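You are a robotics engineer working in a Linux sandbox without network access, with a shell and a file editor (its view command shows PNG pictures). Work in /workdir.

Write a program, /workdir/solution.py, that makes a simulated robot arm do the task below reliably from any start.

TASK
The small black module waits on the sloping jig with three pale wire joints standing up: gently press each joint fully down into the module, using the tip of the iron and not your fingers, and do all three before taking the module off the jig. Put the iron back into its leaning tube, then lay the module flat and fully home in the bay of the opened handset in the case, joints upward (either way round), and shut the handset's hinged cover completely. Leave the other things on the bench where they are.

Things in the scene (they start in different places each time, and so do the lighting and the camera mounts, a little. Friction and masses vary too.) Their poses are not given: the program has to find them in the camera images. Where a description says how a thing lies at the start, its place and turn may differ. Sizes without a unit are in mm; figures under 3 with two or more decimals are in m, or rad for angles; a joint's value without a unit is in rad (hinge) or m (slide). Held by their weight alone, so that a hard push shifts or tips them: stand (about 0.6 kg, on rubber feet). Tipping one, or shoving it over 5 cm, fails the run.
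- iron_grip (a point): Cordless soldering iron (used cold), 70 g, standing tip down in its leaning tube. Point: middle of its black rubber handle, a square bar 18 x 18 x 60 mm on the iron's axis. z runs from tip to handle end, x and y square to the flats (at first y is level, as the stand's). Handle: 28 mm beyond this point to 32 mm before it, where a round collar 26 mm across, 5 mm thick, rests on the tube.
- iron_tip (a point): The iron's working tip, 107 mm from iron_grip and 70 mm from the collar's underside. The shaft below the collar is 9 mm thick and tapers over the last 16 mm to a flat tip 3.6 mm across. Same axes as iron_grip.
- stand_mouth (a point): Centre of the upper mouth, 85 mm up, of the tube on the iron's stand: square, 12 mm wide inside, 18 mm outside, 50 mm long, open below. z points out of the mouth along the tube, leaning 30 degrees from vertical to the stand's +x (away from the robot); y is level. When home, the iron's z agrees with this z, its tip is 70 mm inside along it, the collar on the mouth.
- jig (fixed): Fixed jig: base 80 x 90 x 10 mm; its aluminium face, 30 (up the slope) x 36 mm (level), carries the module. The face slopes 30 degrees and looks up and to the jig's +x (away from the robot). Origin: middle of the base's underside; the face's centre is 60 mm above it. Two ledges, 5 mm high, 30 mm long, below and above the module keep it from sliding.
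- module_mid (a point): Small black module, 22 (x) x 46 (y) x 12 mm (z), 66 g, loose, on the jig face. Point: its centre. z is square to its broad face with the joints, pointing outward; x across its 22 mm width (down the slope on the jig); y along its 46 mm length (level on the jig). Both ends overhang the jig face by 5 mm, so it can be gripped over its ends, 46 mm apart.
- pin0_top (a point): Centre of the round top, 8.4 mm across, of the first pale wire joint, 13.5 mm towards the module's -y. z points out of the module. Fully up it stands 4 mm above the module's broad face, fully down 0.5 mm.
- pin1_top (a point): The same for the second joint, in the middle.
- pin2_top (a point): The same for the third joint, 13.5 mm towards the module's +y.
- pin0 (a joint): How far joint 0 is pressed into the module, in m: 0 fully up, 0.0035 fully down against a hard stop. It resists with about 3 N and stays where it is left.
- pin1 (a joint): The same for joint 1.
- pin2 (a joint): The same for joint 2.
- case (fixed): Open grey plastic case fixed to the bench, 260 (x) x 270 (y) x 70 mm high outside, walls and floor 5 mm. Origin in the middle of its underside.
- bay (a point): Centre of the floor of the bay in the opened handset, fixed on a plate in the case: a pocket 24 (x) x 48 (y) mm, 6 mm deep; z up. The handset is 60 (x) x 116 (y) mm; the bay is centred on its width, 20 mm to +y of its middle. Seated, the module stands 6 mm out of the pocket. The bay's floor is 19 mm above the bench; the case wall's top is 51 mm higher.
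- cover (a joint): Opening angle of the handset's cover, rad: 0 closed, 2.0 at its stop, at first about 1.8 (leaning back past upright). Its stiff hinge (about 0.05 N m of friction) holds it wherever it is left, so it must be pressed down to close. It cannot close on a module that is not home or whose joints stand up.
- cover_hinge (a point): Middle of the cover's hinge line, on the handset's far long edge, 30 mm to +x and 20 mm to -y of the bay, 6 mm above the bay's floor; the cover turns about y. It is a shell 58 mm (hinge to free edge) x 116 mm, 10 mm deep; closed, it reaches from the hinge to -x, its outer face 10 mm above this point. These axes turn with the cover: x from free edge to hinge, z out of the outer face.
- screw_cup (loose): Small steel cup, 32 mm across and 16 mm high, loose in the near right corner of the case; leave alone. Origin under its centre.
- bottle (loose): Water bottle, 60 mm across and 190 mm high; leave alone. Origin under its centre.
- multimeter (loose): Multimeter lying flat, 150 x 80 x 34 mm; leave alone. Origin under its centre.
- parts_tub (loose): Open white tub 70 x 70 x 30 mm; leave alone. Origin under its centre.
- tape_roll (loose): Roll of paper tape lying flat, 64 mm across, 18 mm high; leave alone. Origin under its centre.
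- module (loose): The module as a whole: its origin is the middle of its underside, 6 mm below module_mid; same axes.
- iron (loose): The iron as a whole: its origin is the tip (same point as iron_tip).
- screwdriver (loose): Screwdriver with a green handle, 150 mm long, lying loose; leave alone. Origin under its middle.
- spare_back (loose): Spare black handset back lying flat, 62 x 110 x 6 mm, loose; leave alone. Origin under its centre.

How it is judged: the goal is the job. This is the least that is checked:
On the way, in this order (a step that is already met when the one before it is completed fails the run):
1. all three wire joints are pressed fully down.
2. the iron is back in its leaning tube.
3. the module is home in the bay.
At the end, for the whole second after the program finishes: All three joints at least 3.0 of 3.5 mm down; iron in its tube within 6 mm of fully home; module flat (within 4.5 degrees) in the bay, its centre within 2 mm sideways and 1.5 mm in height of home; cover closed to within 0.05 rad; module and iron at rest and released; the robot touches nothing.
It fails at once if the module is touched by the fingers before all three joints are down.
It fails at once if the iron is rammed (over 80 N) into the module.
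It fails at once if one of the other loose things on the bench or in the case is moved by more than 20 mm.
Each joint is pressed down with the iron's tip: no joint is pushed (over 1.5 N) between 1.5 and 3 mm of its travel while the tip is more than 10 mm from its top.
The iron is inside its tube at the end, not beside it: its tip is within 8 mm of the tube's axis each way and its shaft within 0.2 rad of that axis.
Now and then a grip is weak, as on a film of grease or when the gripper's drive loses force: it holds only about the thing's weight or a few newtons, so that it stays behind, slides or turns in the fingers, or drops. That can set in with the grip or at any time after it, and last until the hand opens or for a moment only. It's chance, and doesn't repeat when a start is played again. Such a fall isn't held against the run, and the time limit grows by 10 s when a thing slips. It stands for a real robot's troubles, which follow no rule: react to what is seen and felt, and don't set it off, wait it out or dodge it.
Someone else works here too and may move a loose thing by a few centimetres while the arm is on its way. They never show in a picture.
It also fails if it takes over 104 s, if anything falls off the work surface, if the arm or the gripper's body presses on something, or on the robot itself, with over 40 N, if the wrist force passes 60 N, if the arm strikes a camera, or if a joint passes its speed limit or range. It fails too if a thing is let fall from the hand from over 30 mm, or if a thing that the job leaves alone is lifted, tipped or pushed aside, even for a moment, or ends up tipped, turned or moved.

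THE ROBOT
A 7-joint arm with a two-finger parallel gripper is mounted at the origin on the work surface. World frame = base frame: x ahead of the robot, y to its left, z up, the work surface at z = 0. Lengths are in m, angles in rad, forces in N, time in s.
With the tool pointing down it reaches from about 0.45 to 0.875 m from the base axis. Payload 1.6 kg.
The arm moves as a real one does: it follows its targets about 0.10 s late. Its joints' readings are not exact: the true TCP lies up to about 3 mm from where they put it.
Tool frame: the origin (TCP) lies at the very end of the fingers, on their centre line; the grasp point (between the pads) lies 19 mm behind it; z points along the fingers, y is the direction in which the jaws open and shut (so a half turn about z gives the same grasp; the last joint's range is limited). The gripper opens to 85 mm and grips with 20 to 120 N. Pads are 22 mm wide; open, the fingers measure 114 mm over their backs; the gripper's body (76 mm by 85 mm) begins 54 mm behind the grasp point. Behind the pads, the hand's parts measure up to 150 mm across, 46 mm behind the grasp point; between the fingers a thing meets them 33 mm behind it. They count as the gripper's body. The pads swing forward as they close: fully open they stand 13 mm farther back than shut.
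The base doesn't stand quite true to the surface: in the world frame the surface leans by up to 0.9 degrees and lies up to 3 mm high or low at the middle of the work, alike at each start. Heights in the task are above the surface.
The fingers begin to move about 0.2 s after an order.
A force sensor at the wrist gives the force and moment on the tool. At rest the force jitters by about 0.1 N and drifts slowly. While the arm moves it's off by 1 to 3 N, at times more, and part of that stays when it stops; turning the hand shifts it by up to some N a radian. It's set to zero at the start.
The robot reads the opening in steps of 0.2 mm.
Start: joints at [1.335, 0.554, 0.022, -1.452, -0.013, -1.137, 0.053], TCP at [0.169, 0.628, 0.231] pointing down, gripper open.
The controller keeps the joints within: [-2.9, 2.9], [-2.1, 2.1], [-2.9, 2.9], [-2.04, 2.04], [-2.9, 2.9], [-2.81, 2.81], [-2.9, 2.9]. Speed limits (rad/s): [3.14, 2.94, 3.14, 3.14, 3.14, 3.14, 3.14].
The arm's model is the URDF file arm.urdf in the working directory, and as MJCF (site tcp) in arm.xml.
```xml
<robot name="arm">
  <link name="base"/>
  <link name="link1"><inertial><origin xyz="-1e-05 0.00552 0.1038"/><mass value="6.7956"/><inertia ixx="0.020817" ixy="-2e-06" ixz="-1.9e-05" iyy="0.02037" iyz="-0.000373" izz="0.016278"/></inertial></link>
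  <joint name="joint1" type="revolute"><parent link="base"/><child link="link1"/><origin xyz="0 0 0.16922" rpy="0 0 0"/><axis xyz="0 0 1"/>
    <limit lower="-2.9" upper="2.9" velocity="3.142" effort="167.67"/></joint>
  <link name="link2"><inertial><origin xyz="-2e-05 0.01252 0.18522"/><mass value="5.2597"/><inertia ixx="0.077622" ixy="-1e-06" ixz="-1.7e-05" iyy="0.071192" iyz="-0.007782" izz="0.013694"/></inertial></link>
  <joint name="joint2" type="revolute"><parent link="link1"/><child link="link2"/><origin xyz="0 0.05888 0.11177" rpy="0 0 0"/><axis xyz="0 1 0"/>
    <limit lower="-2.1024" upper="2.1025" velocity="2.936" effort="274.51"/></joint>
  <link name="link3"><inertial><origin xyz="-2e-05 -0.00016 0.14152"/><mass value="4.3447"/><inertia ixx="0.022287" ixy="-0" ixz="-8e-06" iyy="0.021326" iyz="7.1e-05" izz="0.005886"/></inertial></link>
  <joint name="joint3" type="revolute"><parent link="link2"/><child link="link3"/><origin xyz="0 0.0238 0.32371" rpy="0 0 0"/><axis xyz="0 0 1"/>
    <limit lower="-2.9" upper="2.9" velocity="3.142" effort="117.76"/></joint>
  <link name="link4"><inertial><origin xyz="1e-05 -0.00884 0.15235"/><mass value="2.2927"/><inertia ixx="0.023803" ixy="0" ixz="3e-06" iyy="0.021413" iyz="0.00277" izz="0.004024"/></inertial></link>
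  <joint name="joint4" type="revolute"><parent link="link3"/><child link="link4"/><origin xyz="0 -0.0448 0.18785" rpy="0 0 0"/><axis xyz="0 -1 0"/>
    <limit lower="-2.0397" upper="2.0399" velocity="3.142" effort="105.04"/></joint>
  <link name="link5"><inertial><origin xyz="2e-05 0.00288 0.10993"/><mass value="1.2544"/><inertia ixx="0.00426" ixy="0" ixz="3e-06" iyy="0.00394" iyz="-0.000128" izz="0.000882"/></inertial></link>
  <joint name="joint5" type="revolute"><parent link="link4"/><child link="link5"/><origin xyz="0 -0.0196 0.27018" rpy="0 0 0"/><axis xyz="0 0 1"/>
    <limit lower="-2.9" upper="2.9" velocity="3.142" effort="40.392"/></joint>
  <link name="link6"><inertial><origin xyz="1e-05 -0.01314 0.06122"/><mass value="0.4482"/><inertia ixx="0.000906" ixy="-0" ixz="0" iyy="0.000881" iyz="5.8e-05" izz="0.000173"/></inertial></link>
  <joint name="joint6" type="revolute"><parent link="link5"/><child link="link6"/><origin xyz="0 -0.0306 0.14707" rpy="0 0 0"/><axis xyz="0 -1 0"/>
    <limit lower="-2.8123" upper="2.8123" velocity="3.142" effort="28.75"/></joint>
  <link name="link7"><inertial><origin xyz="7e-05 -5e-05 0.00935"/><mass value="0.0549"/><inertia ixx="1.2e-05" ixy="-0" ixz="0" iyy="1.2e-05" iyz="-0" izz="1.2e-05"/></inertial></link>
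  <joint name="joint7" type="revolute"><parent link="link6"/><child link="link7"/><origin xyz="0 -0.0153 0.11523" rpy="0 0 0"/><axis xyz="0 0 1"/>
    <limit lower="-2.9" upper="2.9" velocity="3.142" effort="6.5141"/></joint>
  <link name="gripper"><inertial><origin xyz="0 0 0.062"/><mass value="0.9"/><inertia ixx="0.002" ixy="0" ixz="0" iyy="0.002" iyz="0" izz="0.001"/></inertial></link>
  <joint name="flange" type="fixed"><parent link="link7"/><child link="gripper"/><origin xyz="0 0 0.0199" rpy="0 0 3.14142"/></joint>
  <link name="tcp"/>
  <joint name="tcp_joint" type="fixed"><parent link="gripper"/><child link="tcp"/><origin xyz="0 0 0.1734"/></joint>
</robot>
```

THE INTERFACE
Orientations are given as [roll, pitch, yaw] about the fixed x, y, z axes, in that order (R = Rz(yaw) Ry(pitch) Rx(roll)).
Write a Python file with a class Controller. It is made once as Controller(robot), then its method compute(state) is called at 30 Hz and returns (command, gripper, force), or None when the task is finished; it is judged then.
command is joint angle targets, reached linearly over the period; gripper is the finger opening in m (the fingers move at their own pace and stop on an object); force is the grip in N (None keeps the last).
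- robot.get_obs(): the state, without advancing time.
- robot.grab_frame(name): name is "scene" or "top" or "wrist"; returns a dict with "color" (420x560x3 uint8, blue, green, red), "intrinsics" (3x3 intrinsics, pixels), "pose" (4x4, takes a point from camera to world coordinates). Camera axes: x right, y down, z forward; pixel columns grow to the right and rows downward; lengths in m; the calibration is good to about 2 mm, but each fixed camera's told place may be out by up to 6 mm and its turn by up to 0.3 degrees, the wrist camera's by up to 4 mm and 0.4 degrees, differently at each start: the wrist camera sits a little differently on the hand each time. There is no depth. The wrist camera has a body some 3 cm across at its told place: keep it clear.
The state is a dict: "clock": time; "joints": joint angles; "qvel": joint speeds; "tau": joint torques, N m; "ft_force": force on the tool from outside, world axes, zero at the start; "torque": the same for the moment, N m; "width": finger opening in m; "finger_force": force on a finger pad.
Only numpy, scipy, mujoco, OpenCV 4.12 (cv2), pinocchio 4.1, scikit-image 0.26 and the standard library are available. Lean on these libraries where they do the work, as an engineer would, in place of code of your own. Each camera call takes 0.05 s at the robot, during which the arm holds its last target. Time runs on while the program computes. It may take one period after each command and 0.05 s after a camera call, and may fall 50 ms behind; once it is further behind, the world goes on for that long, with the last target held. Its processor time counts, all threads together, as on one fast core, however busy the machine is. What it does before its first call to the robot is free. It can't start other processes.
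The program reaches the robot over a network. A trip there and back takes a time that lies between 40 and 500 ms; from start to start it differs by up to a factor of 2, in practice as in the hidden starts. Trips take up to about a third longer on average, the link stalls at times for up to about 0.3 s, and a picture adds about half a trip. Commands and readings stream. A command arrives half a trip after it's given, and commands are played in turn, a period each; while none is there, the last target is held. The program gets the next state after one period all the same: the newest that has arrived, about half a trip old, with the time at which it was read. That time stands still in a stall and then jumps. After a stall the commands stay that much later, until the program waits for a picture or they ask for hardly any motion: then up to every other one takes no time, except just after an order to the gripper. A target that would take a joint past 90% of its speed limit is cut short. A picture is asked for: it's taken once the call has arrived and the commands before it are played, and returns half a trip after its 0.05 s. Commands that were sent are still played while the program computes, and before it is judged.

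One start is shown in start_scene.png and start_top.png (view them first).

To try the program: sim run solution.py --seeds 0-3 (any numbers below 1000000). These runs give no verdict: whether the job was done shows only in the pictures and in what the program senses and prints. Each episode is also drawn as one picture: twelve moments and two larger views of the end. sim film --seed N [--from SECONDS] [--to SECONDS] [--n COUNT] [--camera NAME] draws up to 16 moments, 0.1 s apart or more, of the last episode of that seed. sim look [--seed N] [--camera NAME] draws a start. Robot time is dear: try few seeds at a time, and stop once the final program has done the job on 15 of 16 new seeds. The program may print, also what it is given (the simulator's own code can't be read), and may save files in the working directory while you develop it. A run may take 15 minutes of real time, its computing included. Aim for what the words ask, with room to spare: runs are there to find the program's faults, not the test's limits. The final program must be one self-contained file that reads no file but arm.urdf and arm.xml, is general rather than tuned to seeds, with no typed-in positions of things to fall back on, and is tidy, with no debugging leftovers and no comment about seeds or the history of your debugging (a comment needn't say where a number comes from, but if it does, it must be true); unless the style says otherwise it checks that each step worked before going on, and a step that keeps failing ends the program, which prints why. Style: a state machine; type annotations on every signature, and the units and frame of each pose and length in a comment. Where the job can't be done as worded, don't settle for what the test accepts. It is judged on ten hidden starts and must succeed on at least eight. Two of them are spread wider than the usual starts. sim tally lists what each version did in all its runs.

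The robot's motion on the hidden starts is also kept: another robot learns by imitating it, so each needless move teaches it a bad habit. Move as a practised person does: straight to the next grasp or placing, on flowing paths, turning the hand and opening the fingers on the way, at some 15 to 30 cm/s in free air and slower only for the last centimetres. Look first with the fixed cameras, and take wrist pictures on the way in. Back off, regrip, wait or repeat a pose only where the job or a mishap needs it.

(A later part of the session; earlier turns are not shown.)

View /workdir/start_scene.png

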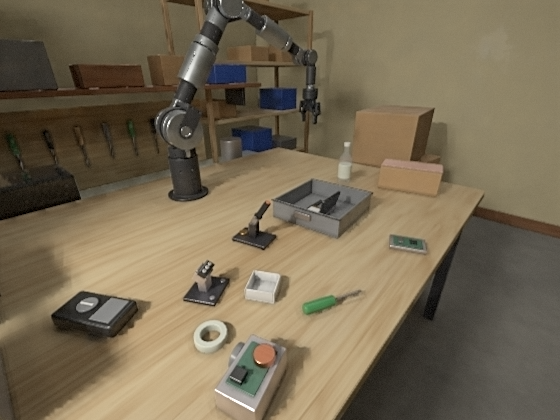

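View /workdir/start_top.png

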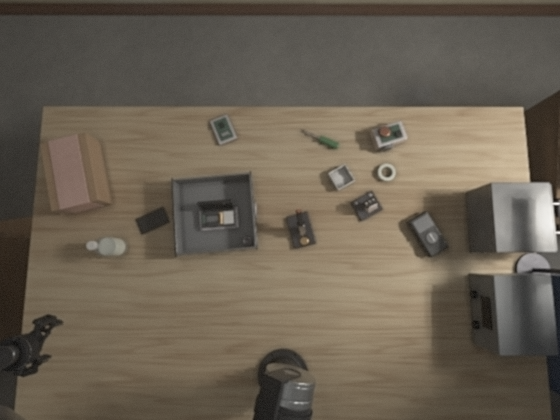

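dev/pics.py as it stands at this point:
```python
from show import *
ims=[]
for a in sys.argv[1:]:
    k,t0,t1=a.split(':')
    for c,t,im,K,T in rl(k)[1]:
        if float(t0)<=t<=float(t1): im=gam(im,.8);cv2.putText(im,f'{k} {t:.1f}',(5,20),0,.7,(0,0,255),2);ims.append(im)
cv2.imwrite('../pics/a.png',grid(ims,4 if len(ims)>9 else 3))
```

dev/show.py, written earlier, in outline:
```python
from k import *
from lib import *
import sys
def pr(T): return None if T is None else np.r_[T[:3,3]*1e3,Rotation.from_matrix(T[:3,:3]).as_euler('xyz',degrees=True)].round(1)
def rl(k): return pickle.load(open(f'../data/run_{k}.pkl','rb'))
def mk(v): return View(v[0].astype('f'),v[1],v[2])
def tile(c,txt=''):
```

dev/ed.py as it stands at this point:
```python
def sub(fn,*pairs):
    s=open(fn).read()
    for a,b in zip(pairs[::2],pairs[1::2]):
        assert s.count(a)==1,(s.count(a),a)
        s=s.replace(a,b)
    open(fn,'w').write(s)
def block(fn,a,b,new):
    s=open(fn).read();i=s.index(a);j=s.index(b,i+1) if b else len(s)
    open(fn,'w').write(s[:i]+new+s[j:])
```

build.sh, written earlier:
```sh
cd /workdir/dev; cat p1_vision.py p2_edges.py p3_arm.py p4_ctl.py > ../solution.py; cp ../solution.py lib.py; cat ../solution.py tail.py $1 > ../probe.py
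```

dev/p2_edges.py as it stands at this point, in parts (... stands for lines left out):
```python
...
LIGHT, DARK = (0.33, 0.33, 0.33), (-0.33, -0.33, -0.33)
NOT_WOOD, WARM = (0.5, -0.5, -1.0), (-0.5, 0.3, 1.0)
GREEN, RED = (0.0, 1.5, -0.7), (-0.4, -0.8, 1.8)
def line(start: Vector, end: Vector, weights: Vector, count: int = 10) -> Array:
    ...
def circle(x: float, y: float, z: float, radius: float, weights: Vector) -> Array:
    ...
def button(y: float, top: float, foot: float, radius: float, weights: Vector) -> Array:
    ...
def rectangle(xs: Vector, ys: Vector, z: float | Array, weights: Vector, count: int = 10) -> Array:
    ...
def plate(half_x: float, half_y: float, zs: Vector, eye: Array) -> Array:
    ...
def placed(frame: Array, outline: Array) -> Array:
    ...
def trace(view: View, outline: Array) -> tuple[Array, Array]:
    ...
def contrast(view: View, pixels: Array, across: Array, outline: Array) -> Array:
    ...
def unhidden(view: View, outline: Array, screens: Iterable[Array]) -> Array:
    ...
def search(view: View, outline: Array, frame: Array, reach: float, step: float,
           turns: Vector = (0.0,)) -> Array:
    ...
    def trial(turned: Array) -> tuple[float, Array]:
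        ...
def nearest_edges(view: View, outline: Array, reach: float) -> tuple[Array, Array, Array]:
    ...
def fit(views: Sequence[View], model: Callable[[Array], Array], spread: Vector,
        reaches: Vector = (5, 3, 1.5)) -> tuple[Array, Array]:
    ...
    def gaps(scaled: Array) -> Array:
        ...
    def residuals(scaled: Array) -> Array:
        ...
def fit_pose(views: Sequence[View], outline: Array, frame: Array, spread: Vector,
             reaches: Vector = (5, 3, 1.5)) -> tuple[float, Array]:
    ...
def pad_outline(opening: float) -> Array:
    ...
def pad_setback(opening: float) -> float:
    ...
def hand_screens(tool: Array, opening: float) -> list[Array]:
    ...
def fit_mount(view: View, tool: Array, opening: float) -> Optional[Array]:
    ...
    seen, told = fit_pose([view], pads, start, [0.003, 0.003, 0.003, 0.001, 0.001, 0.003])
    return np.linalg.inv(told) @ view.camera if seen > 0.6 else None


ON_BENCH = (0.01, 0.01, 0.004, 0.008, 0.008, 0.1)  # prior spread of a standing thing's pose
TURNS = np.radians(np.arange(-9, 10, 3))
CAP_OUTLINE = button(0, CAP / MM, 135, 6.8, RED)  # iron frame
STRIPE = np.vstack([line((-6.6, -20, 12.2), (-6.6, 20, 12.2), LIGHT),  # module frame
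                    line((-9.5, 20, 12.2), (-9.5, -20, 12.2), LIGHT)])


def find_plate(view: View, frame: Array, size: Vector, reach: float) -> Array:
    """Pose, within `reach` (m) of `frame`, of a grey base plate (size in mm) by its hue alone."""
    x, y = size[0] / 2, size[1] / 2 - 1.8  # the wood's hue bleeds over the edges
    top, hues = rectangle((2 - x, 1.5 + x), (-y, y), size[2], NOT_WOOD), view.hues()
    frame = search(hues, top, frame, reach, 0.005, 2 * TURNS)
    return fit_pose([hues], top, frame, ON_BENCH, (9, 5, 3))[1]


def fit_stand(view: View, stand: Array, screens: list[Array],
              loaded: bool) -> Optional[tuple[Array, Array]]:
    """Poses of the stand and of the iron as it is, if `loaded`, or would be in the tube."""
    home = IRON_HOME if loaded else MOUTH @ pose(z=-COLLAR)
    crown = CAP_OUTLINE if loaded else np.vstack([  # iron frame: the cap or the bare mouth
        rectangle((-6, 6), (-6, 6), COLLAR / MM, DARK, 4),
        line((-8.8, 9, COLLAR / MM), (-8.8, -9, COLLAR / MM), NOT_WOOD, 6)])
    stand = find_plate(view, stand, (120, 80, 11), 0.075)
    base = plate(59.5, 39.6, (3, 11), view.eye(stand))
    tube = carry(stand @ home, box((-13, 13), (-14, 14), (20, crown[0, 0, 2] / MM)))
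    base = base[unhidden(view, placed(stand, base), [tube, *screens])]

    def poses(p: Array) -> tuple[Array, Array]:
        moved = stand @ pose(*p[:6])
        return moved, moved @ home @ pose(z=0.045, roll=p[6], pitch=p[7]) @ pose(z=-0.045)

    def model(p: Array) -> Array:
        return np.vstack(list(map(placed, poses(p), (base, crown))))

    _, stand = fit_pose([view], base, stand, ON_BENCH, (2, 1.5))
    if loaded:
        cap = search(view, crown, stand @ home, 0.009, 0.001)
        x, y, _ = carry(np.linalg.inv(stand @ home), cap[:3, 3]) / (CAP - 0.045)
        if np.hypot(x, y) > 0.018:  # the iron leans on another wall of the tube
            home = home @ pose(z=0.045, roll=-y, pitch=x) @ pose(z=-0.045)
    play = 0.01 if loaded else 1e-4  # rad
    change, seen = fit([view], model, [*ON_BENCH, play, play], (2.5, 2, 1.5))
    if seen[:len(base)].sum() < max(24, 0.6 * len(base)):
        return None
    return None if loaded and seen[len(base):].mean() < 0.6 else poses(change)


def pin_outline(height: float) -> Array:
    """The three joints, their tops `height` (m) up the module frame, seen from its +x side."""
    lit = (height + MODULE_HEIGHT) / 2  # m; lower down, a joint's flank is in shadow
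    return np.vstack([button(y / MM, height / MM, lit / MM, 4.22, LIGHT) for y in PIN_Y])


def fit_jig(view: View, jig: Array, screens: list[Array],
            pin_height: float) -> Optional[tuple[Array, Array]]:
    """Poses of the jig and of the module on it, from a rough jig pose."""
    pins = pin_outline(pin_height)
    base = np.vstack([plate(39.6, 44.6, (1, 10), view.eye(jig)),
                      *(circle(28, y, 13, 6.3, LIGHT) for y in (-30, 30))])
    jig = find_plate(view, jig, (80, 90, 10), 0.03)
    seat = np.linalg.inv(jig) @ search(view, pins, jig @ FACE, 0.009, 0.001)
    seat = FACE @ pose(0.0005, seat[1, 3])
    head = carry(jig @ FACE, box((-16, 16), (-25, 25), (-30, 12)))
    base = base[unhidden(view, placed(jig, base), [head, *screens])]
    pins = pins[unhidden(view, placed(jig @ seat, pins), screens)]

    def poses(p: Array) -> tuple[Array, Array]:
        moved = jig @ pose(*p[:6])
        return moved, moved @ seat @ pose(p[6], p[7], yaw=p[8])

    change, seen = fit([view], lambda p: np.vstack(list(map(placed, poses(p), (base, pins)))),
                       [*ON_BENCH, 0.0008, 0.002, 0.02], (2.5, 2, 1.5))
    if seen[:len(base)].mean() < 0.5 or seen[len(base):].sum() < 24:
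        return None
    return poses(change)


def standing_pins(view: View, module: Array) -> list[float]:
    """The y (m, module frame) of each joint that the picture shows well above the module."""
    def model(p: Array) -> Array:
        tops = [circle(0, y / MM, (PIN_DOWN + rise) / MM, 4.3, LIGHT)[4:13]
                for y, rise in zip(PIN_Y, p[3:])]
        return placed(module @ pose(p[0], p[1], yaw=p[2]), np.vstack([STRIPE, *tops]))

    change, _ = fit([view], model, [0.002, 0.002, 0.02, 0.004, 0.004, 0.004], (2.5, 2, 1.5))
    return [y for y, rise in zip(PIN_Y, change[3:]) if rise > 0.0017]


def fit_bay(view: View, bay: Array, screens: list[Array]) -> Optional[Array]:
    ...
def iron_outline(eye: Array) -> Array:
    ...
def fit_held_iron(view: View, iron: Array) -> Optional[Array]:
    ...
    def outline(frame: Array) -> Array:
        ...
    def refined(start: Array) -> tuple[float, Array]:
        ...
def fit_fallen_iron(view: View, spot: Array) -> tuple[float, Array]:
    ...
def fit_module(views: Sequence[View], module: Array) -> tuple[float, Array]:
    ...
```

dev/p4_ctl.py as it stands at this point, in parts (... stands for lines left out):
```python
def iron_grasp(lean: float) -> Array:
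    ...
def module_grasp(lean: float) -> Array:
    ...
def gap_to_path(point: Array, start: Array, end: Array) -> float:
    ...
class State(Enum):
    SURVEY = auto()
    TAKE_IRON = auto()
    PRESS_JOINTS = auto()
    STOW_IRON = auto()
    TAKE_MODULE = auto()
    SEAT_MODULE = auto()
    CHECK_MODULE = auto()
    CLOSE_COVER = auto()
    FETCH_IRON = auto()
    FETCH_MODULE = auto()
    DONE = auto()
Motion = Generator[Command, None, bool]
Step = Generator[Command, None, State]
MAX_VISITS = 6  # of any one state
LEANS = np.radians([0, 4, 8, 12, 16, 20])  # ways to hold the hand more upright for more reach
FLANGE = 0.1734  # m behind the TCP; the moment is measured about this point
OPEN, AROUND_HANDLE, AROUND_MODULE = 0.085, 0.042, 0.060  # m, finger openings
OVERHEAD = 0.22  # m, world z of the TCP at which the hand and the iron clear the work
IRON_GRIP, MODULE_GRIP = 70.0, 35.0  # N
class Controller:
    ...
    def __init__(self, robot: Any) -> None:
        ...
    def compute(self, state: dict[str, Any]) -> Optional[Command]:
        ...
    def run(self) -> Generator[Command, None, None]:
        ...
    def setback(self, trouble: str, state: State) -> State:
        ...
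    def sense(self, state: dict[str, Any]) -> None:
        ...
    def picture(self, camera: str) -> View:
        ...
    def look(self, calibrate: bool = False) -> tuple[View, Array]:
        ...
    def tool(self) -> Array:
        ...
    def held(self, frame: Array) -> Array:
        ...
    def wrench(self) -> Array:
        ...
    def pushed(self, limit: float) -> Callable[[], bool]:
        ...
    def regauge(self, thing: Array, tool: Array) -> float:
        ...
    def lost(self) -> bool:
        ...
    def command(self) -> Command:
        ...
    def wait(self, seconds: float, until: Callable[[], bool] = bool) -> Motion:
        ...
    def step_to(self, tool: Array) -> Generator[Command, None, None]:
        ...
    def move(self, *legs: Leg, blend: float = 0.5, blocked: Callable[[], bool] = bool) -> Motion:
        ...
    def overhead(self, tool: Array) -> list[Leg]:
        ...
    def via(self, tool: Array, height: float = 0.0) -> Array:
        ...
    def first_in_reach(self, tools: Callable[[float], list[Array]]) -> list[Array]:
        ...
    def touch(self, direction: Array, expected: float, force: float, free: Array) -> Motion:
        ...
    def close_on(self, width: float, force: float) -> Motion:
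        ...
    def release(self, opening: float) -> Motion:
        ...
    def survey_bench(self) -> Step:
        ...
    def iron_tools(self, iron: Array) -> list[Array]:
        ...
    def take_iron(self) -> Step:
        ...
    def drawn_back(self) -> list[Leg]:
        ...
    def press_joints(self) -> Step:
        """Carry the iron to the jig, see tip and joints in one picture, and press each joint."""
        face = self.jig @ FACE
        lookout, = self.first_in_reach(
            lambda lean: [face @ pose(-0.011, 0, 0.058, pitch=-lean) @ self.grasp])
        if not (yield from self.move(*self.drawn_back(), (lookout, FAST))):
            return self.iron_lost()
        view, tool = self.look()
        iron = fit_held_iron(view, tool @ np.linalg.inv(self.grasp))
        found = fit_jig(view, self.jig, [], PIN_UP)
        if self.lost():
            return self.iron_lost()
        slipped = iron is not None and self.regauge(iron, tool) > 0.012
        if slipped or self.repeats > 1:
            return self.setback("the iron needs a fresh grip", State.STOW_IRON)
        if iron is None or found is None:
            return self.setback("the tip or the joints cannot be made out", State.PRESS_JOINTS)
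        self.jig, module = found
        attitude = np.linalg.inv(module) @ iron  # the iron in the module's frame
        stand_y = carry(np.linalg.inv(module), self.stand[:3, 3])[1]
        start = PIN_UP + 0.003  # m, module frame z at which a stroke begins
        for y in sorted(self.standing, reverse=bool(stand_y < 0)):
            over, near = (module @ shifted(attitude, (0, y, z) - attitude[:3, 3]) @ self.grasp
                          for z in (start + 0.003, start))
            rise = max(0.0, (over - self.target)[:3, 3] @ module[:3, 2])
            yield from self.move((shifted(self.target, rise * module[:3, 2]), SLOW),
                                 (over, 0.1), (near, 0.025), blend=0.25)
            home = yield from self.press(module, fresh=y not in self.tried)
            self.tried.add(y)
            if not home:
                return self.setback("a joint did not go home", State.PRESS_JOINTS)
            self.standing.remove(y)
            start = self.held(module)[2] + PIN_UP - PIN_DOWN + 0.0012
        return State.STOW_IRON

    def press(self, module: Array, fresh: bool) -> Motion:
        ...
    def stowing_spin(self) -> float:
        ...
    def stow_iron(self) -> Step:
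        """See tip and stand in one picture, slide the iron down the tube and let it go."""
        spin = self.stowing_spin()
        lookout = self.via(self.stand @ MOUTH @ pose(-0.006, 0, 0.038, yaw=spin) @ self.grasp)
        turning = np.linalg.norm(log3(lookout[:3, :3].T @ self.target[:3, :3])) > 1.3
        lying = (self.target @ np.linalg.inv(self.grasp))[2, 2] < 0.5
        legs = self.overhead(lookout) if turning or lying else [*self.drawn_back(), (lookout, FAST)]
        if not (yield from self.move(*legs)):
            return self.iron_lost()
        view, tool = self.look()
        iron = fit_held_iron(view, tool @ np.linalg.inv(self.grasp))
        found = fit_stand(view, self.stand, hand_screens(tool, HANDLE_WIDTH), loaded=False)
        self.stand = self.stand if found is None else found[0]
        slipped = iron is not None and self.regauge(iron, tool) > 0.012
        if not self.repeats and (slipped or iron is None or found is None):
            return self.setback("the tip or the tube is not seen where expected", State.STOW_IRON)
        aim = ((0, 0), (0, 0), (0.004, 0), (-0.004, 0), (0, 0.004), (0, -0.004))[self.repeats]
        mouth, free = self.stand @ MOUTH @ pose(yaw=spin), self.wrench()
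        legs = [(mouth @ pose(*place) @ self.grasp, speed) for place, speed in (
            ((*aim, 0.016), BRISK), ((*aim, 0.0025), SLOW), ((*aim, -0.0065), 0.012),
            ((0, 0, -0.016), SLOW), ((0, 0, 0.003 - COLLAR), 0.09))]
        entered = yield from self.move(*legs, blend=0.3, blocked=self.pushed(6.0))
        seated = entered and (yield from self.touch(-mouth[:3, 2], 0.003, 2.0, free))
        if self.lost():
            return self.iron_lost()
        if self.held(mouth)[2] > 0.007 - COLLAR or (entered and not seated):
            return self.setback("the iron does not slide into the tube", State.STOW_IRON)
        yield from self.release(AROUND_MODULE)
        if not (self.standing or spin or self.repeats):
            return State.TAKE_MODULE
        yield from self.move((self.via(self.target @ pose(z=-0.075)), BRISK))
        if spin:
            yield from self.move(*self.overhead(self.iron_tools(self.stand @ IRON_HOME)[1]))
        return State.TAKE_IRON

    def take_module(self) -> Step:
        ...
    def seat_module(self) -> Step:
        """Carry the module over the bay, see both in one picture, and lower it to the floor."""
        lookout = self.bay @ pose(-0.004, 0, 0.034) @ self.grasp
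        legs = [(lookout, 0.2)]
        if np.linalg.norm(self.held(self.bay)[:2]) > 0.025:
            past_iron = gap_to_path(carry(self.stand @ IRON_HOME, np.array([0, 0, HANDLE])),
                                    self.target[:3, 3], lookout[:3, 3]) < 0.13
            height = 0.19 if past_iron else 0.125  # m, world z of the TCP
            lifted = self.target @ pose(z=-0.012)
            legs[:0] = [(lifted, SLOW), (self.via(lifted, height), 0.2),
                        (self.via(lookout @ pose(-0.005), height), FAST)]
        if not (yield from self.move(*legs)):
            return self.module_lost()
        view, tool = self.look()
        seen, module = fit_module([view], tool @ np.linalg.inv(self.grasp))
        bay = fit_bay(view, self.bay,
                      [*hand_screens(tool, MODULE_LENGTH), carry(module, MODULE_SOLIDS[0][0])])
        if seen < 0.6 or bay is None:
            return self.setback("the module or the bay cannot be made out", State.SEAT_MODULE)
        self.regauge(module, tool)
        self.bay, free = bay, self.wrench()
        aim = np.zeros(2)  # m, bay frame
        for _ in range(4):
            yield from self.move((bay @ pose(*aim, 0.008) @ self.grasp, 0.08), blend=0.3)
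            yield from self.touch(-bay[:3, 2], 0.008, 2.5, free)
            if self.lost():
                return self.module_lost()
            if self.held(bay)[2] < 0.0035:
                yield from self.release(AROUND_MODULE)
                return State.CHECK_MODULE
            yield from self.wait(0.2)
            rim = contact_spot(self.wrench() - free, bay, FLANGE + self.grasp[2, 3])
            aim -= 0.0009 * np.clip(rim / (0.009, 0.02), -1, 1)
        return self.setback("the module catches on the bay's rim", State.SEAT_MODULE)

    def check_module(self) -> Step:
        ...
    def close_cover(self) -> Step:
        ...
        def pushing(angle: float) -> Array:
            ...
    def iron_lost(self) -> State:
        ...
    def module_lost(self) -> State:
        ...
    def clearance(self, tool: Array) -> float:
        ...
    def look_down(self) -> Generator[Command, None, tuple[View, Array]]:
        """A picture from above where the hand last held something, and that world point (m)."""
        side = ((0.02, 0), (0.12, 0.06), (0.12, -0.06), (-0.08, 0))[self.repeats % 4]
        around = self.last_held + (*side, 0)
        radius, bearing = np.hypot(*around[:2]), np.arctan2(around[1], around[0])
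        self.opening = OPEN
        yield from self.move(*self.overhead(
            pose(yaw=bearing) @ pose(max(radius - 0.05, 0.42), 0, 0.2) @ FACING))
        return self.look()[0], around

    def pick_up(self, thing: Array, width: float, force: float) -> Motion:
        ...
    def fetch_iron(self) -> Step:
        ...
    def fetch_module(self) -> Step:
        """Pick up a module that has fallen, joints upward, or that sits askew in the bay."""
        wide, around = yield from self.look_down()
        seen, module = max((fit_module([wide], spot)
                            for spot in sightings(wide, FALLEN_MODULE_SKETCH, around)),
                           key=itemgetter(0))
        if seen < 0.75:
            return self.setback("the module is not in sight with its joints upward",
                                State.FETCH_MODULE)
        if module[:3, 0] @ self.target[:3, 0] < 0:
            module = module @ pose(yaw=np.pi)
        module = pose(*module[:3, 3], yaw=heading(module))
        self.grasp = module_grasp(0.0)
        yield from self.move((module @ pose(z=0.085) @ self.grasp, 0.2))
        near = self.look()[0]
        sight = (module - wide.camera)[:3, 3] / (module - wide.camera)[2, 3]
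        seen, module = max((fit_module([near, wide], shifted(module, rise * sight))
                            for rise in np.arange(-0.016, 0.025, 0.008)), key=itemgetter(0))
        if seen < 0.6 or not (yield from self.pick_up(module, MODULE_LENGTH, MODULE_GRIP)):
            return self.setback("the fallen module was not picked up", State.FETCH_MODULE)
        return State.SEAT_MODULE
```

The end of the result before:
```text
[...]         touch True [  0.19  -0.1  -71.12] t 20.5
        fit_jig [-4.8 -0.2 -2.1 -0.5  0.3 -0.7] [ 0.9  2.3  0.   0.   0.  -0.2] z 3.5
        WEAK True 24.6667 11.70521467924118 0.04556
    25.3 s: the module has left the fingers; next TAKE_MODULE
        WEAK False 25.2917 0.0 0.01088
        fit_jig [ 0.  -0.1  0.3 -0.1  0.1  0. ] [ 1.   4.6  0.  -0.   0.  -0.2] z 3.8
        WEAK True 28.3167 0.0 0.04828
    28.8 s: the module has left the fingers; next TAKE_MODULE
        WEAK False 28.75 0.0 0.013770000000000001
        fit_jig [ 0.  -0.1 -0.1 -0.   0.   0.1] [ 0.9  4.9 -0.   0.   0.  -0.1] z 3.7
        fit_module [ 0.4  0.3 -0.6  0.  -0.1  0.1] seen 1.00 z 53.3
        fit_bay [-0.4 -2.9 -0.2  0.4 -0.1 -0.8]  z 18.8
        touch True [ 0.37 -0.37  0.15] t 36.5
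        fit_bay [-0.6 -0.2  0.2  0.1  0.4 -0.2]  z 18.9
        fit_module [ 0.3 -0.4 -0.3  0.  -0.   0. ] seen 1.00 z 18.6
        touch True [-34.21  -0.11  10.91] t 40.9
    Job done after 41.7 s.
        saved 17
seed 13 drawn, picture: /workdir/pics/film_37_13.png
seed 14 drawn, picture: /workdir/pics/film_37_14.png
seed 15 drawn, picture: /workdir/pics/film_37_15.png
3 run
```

```bash
cd /workdir/dev; export OMP_NUM_THREADS=1 OPENBLAS_NUM_THREADS=1; python pics.py 16:29:32 18:28:35 17:8:10.5; cp ../pics/a.png ../pics/b.png; python -c "
from show import *
ims=[]
for k,j in ((17,4),(0,2),(16,4),(3,4)):
  c=rl(k)[2][j];v=mk(c[1]);sz=(80,90,10) if c[0]=='fit_jig' else (120,80,11);p=find_plate(v,c[2],sz,.03);print(pr(p),pr(c[5][0]) if c[5] else 0)
  o=placed(p,rectangle((2-sz[0]/2,1.5+sz[0]/2),(1.8-sz[1]/2,sz[1]/2-1.8),sz[2],DARK))
  h=v.hues();h.image=cv2.cvtColor(np.clip((h.image@[-.5,.5,1]-150)*2,0,255).astype('u1'),8)
  ims+=[tile(c),over(h,[o],(250,175),75,3)]
cv2.imwrite('../pics/a.png',grid(ims,4))
"
```

View /workdir/pics/a.png

View /workdir/pics/b.png

```text
[ 636.8 -183.7    4.9    0.     0.1   -6.2] [ 637.  -183.8    5.5    0.4   -0.3   -5.6]
[ 393.6 -193.2    5.7   -0.    -0.   -10.1] 0
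[ 503.9 -418.5    4.6    0.1   -0.1   -2.4] [ 504.9 -418.3    5.9   -0.1   -0.2   -2.4]
[ 553.3 -208.7    1.6   -0.    -0.1  -12.6] [ 553.4 -209.3    3.1    0.1    0.   -12.7]
```

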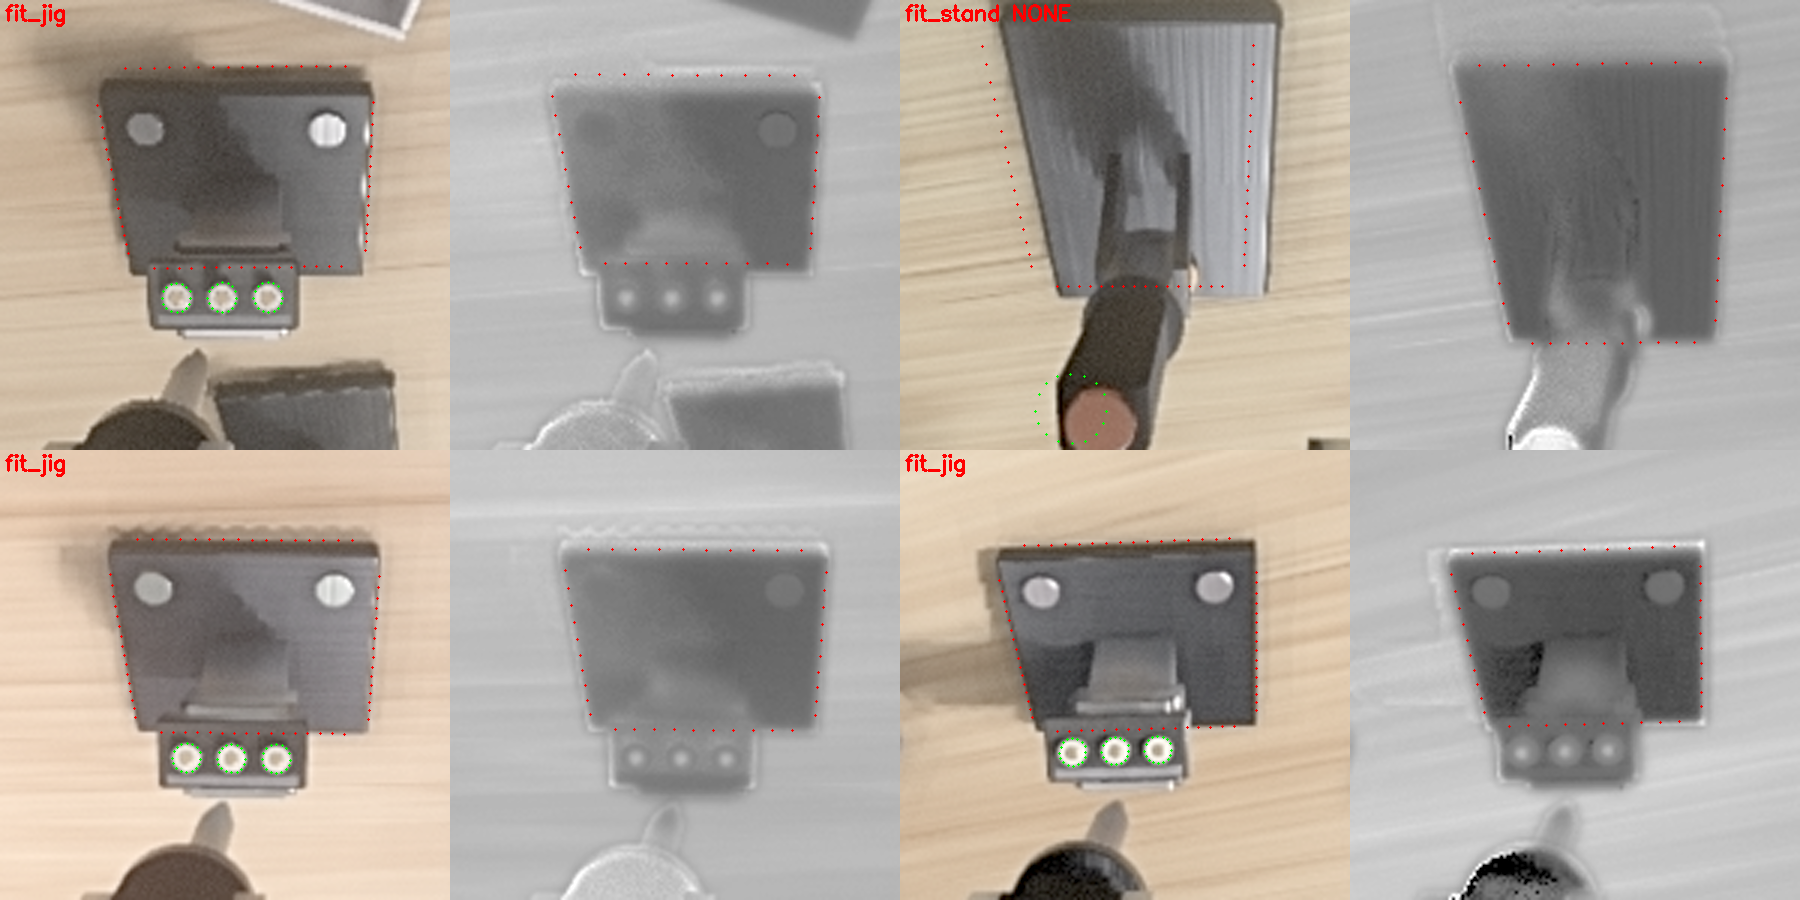

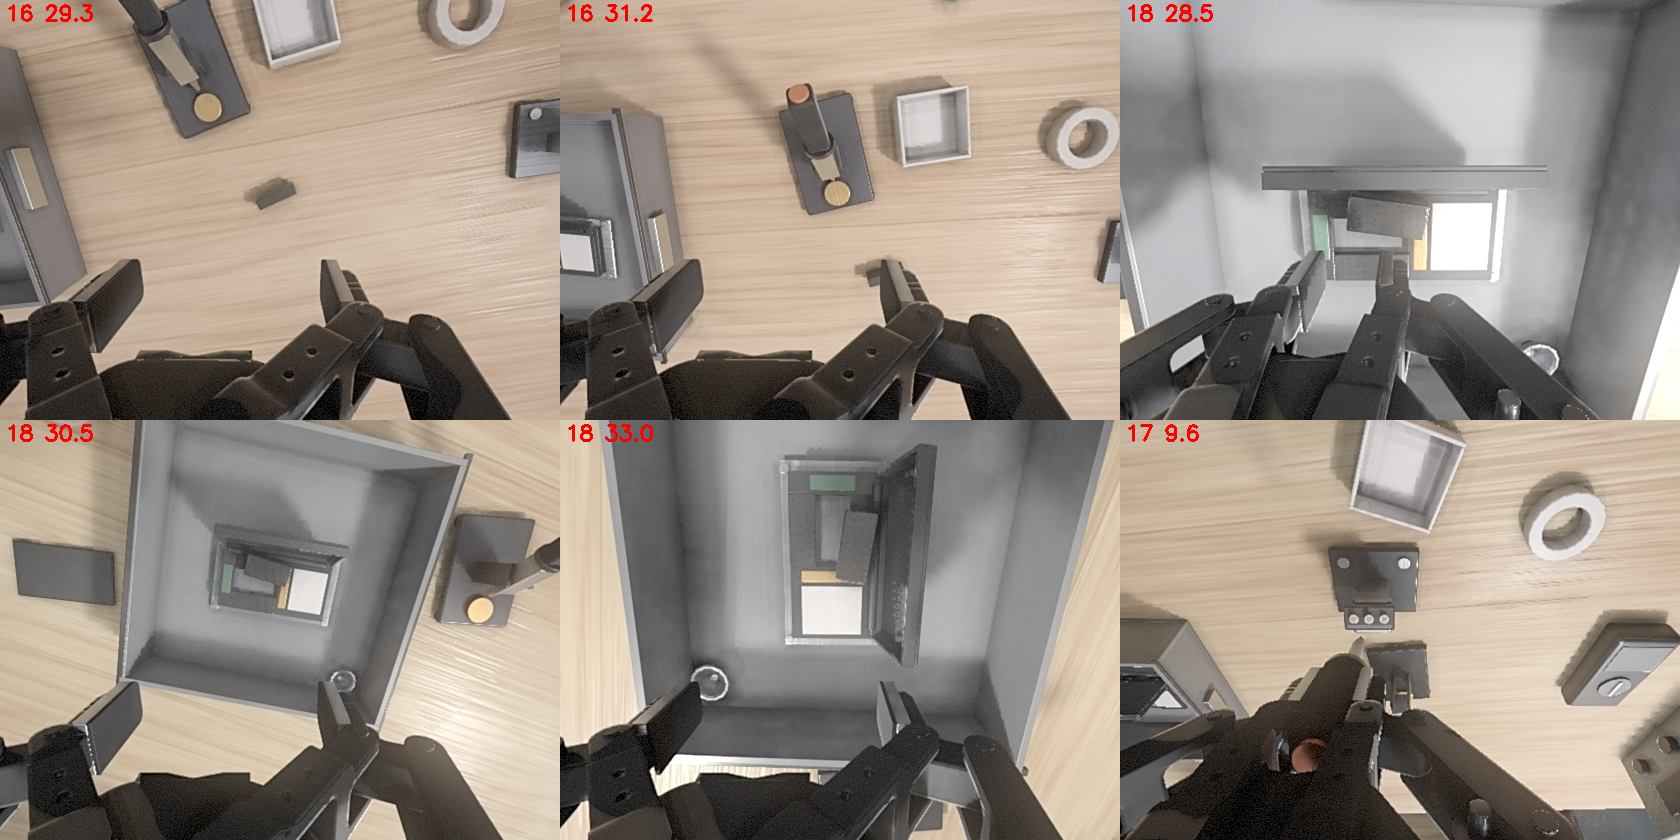

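```bash
cd /workdir/dev; export OMP_NUM_THREADS=1 OPENBLAS_NUM_THREADS=1; python - <<'E'
from ed import *
block('p2_edges.py',"def find_plate(","def pin_outline",'''def find_plate(view: View, frame: Array, size: Vector, reach: float) -> Array:
    """Pose, within `reach` (m) of `frame`, of a grey base plate (size in mm) by its hue alone."""
    x, y = size[0] / 2, size[1] / 2 - 1.8  # the wood's hue bleeds over the edges
    top, hues = rectangle((2 - x, x), (-y, y), size[2], NOT_WOOD, 12), view.hues()
    top = top[(top[:, 0, 0] > 0) | (np.abs(top[:, 0, 1]) > 0.02)]  # its post hides the rest
    frame = search(hues, top, frame, reach, 0.005, 2 * TURNS)
    return fit_pose([hues], top, frame, ON_BENCH, (9, 5, 3))[1]


def fit_fixture(view: View, frame: Array, base: Array, load: Array,
                seat: Callable[[Array], Array], play: Vector) -> Optional[tuple[Array, Array]]:
    """Poses of a fixture near pose `frame` and of the load on it, from their two outlines.

    `seat` gives the load's pose in the fixture's frame from parameters that spread by `play`.
    Several starts are tried, because a shadow's edge can pass for the plate's far edge.
    """
    def trial(start: Array) -> tuple[float, bool, tuple[Array, Array]]:
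        def poses(p: Array) -> tuple[Array, Array]:
            moved = start @ pose(*p[:6])
            return moved, moved @ seat(p[6:])

        change, seen = fit([view], lambda p: np.vstack(list(map(placed, poses(p), (base, load)))),
                           [*ON_BENCH, *play], (3, 2, 1.5))
        shares = [part.mean() for part in np.split(seen, [len(base)])]
        return sum(shares), min(shares) > 0.55, poses(change)

    if min(len(base), len(load)) < 16:
        return None
    _, good, found = max((trial(frame @ pose(x)) for x in (0, -0.003, 0.003, -0.006, 0.006)),
                         key=itemgetter(0))
    return found if good else None


def fit_stand(view: View, stand: Array, screens: list[Array],
              loaded: bool) -> Optional[tuple[Array, Array]]:
    """Poses of the stand and of the iron, if `loaded`, or else of the tube's mouth."""
    stand = find_plate(view, stand, (120, 80, 11), 0.075)
    base = plate(59.5, 39.6, (3, 11), view.eye(stand))
    tube = carry(stand @ MOUTH, box((-13, 13), (-14, 14), (-50, 67 if loaded else 0)))
    base = base[unhidden(view, placed(stand, base), [tube, *screens])]
    if not loaded:
        return fit_fixture(view, stand, base, MOUTH_OUTLINE, lambda _: MOUTH, ())

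    def leaning(angles: Array) -> Array:
        """The iron, tilted (rad) about the middle of the tube; stand frame."""
        return IRON_HOME @ pose(0, 0, 0.045, *angles) @ pose(z=-0.045)

    found = fit_fixture(view, stand, base, CAP_OUTLINE, leaning, (0.01, 0.01))
    if found is None:  # it may lean on another wall of the tube
        cap = search(view, CAP_OUTLINE, stand @ IRON_HOME, 0.01, 0.001)
        x, y, _ = carry(np.linalg.inv(stand @ IRON_HOME), cap[:3, 3]) / (CAP - 0.045)
        found = fit_fixture(view, stand, base, CAP_OUTLINE, lambda p: leaning(p + (-y, x)),
                            (0.03, 0.03))
    return found


''')
block('p2_edges.py',"    seat = np.linalg.inv(jig) @ search","def standing_pins",'''    slide = carry(np.linalg.inv(jig), search(view, pins, jig @ FACE, 0.012, 0.001)[:3, 3])[1]
    seat = FACE @ pose(0.0007, slide)  # against the lower ledge
    head = carry(jig @ seat, box((-16, 16), (-24, 24), (-30, 12)))
    base = base[unhidden(view, placed(jig, base), [head, *screens])]
    return fit_fixture(view, jig, base, pins, lambda p: seat @ pose(p[0], p[1], yaw=p[2]),
                       (0.0008, 0.002, 0.02))


''')
sub('p2_edges.py',"STRIPE = np","MOUTH_OUTLINE = np.vstack([rectangle((-6, 6), (-6, 6), 0, DARK, 4),  # mouth frame\n                           line((-8.8, 9, 0), (-8.8, -9, 0), NOT_WOOD, 6)])\nSTRIPE = np")
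f='p4_ctl.py'
sub(f,"if seen < 0.75:","if seen < 0.85:","        if seen < 0.6 or bay is None:","        if self.lost():\n            return self.module_lost()\n        if seen < 0.6 or bay is None:",
'''        side = ((0.02, 0), (0.12, 0.06), (0.12, -0.06), (-0.08, 0))[self.repeats % 4]
''','''        side = ((0.02, 0), (0.12, 0.06), (0.12, -0.06), (-0.08, 0))[self.repeats % 4]  # m, world
''',"if seen < 0.6 or not (yield from self.pick_up(module","if seen < 0.7 or not (yield from self.pick_up(module")
E
sh build.sh; for n in fit_stand fit_jig; do python reg.py $n; done
```

View /workdir/pics/fit_jig.png

```text
fit_stand 54 median spread 0.09 time 0.11 [('3.2', 0, 3.4), ('7.2', 0, 3.6), ('12.32', 8, 0.0), ('12.34', 8, 0.0), ('15.16', 8, 0.0), ('15.18', 8, 0.0)]
fit_jig 40 median spread 0.08 time 0.10 []
```

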